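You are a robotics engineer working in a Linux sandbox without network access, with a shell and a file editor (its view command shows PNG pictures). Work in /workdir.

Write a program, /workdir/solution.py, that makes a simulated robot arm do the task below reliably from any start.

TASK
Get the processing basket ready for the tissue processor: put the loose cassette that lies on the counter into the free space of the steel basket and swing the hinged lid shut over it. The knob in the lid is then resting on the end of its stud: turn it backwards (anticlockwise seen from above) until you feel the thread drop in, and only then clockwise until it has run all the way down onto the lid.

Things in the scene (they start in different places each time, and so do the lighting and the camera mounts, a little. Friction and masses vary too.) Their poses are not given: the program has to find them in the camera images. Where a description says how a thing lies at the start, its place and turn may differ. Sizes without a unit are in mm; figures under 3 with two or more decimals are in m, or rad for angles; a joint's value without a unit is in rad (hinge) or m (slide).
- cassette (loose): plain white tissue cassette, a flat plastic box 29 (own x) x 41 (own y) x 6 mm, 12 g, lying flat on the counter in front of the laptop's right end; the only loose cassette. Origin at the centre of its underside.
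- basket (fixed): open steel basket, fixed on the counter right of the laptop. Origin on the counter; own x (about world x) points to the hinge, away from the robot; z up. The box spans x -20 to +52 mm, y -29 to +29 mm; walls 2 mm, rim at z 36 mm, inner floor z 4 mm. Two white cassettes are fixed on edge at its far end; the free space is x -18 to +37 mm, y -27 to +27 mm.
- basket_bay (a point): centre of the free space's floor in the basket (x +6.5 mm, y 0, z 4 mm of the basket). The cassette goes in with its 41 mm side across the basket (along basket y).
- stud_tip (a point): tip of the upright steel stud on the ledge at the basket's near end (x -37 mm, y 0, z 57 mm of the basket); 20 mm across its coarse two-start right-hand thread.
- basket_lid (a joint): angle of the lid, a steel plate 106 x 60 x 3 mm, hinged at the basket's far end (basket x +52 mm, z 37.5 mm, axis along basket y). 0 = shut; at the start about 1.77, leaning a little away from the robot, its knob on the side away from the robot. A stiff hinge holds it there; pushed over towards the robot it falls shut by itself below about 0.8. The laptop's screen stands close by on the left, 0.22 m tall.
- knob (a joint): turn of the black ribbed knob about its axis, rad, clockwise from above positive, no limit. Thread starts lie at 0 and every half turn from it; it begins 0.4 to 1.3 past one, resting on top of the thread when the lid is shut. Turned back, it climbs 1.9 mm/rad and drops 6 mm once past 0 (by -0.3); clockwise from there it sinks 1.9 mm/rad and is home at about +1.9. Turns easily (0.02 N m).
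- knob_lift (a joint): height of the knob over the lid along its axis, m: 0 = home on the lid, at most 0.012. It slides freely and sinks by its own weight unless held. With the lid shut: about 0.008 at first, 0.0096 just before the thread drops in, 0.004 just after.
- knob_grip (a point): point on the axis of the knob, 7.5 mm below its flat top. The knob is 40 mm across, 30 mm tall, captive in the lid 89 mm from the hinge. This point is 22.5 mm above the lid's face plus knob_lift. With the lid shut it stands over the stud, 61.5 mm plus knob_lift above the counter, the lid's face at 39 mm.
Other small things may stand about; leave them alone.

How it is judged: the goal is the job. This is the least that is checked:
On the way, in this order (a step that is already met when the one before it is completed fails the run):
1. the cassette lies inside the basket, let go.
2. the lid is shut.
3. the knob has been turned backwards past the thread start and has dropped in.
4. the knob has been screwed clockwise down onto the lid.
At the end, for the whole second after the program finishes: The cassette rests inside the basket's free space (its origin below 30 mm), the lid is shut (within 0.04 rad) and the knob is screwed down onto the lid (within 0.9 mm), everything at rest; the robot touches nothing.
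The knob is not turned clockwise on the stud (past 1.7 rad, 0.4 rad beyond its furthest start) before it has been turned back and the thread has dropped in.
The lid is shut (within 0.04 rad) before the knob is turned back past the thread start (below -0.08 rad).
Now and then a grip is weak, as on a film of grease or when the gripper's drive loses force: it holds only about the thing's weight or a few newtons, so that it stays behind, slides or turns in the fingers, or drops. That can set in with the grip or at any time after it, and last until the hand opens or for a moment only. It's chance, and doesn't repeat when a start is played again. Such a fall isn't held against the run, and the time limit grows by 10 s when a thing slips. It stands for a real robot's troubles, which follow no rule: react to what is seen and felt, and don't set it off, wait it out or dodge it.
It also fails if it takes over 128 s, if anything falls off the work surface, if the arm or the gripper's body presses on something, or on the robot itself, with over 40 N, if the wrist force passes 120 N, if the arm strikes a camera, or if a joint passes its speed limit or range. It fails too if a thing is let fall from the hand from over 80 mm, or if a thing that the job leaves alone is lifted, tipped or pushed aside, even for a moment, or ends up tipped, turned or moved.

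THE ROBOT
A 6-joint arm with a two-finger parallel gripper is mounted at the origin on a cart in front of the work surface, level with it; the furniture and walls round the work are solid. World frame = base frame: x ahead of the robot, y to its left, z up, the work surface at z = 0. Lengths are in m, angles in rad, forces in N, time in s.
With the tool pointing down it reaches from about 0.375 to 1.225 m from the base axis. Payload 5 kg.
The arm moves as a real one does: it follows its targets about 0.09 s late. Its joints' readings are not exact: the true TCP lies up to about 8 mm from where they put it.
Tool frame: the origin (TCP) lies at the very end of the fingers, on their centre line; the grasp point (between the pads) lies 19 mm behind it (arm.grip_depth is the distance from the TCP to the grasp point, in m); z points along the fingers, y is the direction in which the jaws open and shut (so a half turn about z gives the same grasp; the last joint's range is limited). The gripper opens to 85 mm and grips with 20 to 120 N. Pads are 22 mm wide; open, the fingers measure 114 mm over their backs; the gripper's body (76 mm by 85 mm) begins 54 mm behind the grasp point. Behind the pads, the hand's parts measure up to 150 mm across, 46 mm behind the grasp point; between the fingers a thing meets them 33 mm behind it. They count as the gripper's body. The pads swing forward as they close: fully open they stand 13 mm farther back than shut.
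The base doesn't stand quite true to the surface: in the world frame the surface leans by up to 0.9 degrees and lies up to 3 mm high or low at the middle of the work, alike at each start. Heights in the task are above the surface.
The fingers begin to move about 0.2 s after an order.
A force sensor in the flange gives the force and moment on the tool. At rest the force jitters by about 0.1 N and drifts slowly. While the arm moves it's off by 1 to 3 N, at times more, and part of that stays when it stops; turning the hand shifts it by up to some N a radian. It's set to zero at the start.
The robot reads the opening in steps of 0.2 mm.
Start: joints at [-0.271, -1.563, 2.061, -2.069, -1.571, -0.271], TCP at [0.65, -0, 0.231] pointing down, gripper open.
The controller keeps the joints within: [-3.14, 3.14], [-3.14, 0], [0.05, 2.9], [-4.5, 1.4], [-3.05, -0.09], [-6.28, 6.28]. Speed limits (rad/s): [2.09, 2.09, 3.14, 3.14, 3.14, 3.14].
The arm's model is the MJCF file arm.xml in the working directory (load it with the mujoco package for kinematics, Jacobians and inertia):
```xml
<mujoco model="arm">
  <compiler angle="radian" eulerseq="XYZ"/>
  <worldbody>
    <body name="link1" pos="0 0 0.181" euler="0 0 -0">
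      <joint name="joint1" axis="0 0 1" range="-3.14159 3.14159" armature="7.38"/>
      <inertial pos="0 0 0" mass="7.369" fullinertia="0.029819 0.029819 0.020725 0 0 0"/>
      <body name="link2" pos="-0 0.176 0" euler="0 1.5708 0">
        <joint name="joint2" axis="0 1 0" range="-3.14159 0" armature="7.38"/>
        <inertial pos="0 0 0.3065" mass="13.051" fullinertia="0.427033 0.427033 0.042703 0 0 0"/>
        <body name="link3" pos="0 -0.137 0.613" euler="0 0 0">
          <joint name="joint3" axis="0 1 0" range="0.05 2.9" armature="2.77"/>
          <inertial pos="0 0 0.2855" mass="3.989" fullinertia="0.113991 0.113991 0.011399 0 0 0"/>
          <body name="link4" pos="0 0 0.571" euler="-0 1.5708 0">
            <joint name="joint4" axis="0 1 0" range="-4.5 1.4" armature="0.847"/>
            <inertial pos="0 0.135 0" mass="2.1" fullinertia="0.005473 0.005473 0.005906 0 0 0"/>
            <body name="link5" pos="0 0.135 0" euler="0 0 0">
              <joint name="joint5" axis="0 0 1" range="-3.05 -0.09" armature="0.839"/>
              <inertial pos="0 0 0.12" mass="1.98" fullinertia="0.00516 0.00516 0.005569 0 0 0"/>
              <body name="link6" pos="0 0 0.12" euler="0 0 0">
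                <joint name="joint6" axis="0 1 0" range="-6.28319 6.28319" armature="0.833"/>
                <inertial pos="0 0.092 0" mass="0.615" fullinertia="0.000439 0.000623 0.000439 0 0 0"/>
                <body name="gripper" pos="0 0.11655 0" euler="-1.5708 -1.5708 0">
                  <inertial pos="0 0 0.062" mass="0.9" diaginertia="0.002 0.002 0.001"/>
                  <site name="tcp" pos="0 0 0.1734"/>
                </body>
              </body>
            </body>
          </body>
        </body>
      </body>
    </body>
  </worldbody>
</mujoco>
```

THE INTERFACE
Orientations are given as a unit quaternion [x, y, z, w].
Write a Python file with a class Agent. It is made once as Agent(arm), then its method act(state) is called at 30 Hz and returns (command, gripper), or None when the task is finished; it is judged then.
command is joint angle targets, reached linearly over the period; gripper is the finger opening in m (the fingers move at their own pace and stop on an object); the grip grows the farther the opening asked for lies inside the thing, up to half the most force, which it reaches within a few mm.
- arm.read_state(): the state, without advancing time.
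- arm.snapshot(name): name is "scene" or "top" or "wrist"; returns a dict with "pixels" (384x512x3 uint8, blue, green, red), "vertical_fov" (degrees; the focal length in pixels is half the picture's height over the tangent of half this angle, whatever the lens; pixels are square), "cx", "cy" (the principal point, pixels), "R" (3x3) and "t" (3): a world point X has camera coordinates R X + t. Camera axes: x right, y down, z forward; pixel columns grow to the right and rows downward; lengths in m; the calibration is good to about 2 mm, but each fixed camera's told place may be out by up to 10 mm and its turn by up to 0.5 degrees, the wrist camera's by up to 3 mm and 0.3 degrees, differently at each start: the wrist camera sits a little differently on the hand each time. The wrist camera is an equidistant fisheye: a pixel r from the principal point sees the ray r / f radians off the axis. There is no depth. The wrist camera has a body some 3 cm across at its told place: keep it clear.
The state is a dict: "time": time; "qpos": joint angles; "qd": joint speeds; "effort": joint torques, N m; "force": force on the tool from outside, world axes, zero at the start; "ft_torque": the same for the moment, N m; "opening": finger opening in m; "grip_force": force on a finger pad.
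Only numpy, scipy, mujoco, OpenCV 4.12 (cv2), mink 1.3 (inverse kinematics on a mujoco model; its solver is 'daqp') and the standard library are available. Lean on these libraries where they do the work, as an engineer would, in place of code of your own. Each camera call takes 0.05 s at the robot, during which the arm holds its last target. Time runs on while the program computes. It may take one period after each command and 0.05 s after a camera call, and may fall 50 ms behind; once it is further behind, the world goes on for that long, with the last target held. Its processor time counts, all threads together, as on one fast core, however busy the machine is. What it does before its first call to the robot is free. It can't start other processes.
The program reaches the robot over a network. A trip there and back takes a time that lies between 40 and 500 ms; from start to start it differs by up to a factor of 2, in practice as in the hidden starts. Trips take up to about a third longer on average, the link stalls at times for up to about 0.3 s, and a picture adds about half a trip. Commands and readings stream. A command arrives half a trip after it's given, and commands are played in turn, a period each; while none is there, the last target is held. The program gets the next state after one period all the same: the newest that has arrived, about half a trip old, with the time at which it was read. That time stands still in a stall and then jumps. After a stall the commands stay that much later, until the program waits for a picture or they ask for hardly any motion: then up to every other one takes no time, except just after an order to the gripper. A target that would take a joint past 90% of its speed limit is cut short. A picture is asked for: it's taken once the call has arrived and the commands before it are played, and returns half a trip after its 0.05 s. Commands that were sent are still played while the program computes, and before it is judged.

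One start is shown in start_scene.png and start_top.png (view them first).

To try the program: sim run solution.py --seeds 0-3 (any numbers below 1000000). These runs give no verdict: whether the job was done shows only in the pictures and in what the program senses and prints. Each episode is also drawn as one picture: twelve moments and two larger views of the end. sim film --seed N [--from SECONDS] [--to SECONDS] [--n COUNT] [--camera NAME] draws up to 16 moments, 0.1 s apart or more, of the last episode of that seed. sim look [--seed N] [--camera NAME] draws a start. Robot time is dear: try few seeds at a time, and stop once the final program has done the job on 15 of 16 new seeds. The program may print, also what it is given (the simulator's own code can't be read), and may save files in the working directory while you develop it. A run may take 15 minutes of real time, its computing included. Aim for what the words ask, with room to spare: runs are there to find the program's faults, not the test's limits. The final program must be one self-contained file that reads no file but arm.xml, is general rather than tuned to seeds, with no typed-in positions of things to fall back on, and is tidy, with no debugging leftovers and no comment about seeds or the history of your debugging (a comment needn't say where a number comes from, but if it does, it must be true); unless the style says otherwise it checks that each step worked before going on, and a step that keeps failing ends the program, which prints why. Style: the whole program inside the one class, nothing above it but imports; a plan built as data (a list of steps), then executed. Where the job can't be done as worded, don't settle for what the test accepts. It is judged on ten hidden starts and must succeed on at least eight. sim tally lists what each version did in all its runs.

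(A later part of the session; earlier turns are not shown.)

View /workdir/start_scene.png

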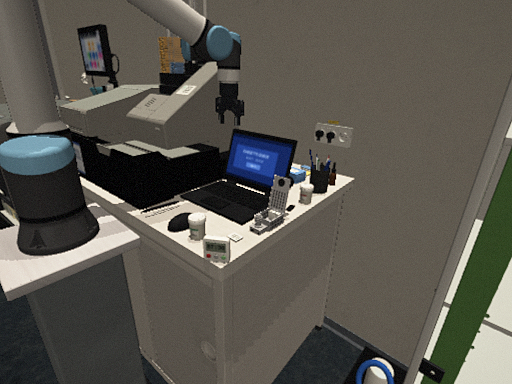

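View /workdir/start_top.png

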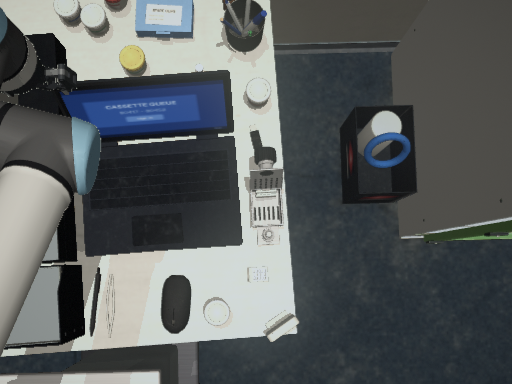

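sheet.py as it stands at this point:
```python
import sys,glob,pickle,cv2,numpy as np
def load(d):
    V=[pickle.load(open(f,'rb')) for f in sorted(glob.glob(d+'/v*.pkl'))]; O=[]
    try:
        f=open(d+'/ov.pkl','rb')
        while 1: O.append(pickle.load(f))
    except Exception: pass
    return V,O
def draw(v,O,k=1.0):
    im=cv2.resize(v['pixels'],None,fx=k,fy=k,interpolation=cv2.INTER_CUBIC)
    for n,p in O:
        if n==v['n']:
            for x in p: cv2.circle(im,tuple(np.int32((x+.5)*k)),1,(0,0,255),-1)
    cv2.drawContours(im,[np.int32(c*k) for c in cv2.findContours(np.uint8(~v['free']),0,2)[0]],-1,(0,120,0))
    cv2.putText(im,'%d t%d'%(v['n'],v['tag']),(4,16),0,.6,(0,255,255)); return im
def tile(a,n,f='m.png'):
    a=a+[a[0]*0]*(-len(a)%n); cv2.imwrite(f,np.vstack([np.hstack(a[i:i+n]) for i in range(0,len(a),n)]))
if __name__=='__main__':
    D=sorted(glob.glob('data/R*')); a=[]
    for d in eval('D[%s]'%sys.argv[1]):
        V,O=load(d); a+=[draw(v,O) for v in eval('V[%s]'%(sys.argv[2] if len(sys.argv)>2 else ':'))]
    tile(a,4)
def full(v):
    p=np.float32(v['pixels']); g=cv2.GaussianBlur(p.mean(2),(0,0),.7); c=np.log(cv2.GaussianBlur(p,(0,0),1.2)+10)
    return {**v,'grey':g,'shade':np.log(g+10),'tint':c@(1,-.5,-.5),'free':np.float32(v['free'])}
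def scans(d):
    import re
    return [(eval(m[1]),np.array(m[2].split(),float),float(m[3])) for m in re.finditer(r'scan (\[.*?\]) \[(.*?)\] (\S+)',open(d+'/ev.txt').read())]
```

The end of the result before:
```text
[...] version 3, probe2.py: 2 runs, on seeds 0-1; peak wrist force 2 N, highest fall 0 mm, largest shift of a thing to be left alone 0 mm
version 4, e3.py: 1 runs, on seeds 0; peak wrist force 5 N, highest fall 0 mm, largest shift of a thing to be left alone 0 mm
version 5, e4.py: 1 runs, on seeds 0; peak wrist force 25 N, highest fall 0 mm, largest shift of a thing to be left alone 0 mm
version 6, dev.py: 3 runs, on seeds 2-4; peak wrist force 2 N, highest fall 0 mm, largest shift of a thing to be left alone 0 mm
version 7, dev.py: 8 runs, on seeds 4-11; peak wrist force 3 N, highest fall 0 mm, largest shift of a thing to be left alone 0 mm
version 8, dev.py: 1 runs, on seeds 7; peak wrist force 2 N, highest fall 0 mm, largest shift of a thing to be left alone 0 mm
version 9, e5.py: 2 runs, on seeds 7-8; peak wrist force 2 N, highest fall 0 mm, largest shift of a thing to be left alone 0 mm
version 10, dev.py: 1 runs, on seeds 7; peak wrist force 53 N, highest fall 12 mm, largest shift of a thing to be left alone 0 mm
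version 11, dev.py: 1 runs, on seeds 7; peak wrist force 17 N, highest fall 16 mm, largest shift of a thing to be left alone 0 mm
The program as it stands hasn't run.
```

View /workdir/start_scene.png

```bash
cd /workdir && python sheet.py -1: : && cat $(ls -d data/R* | tail -1)/ev.txt
```

View /workdir/m.png

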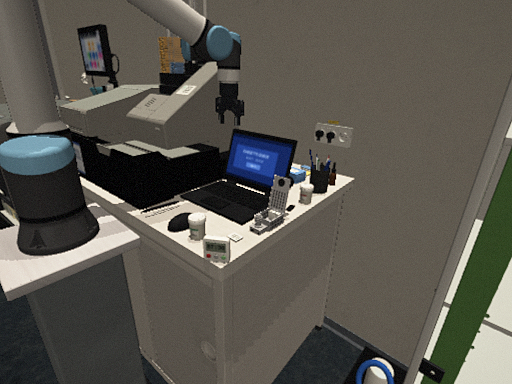

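```text
0.0 == survey the counter cpu 0.6
0.5 scan [0] [ 0.4789 -0.3628  0.004   0.    ] 0.88
5.1 refine [1, 2] [-0.0001 -0.0002  0.0034] 0.42
5.1 scan [1] [ 0.4779 -0.3668  0.004  -0.04  ] 0.99
5.1 refine [1] [ 0.4777 -0.3739  0.0037 -0.0586  1.74  ] 0.42
5.1 refine [1, 2] [ 0.3928 -0.3275] 0.60
5.1 scan [0, 2] [ 0.2438 -0.2625  0.0607  0.    ] 0.61
5.1 scan [0] [ 0.2748 -0.1885  0.0187  0.    ] 0.95
5.1 == find the cassette cpu 1.0
5.9 scan [3] [ 0.3378 -0.3645  0.0097  0.9   ] 0.76
7.5 scan [4] [ 0.337  -0.3639  0.0097  0.95  ] 0.84
7.5 == slide the cassette within reach cpu 1.5
7.5 refine [] [0.3743 0.1009 0.6629 0.5015 0.6509] -0.08
7.5 choose_release [ 0.4879 -0.3682  0.0518  1.5438  0.8722 -0.0448]
7.5 choose_stage (array([ 0.3308, -0.2725,  0.0037]), array([0.32, 0.38, 0.44, 0.5 , 0.56, 0.62, 0.68, 0.74]), array([0.38, 0.44, 0.5 , 0.56, 0.62, 0.68, 0.74]))
7.5 choose_slide (array([ 0.3356, -0.3653,  0.0199,  0.86  ,  1.1751,  0.    ]), array([ 0.3246, -0.2754,  0.0183,  0.44  ,  0.881 ,  0.    ]), 0.008)
12.1 touch_down -0.0011430968137758658  
15.7 scan [5] [ 0.3288 -0.2735  0.0085  0.5   ] 0.71
15.7 == pick the cassette up cpu 3.2
18.5 touch_down -0.0008408650544972762  
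20.5 == put the cassette into the basket cpu 3.4
20.5 refine [] [0.3752 0.1588 0.6383 0.3781 0.6465] -0.08
20.5 choose_release [ 0.4858 -0.3681  0.0511  1.5091  0.8627  0.0043]
24.9 scan [6] [ 0.4882 -0.3744  0.0127  1.7   ] 0.68
24.9 == shut the lid cpu 3.9
30.4 refine [7] [-0.0036] 0.51
30.4 == centre the hand on the knob cpu 4.4
30.4 == centre the hand on the knob cpu 4.7
```

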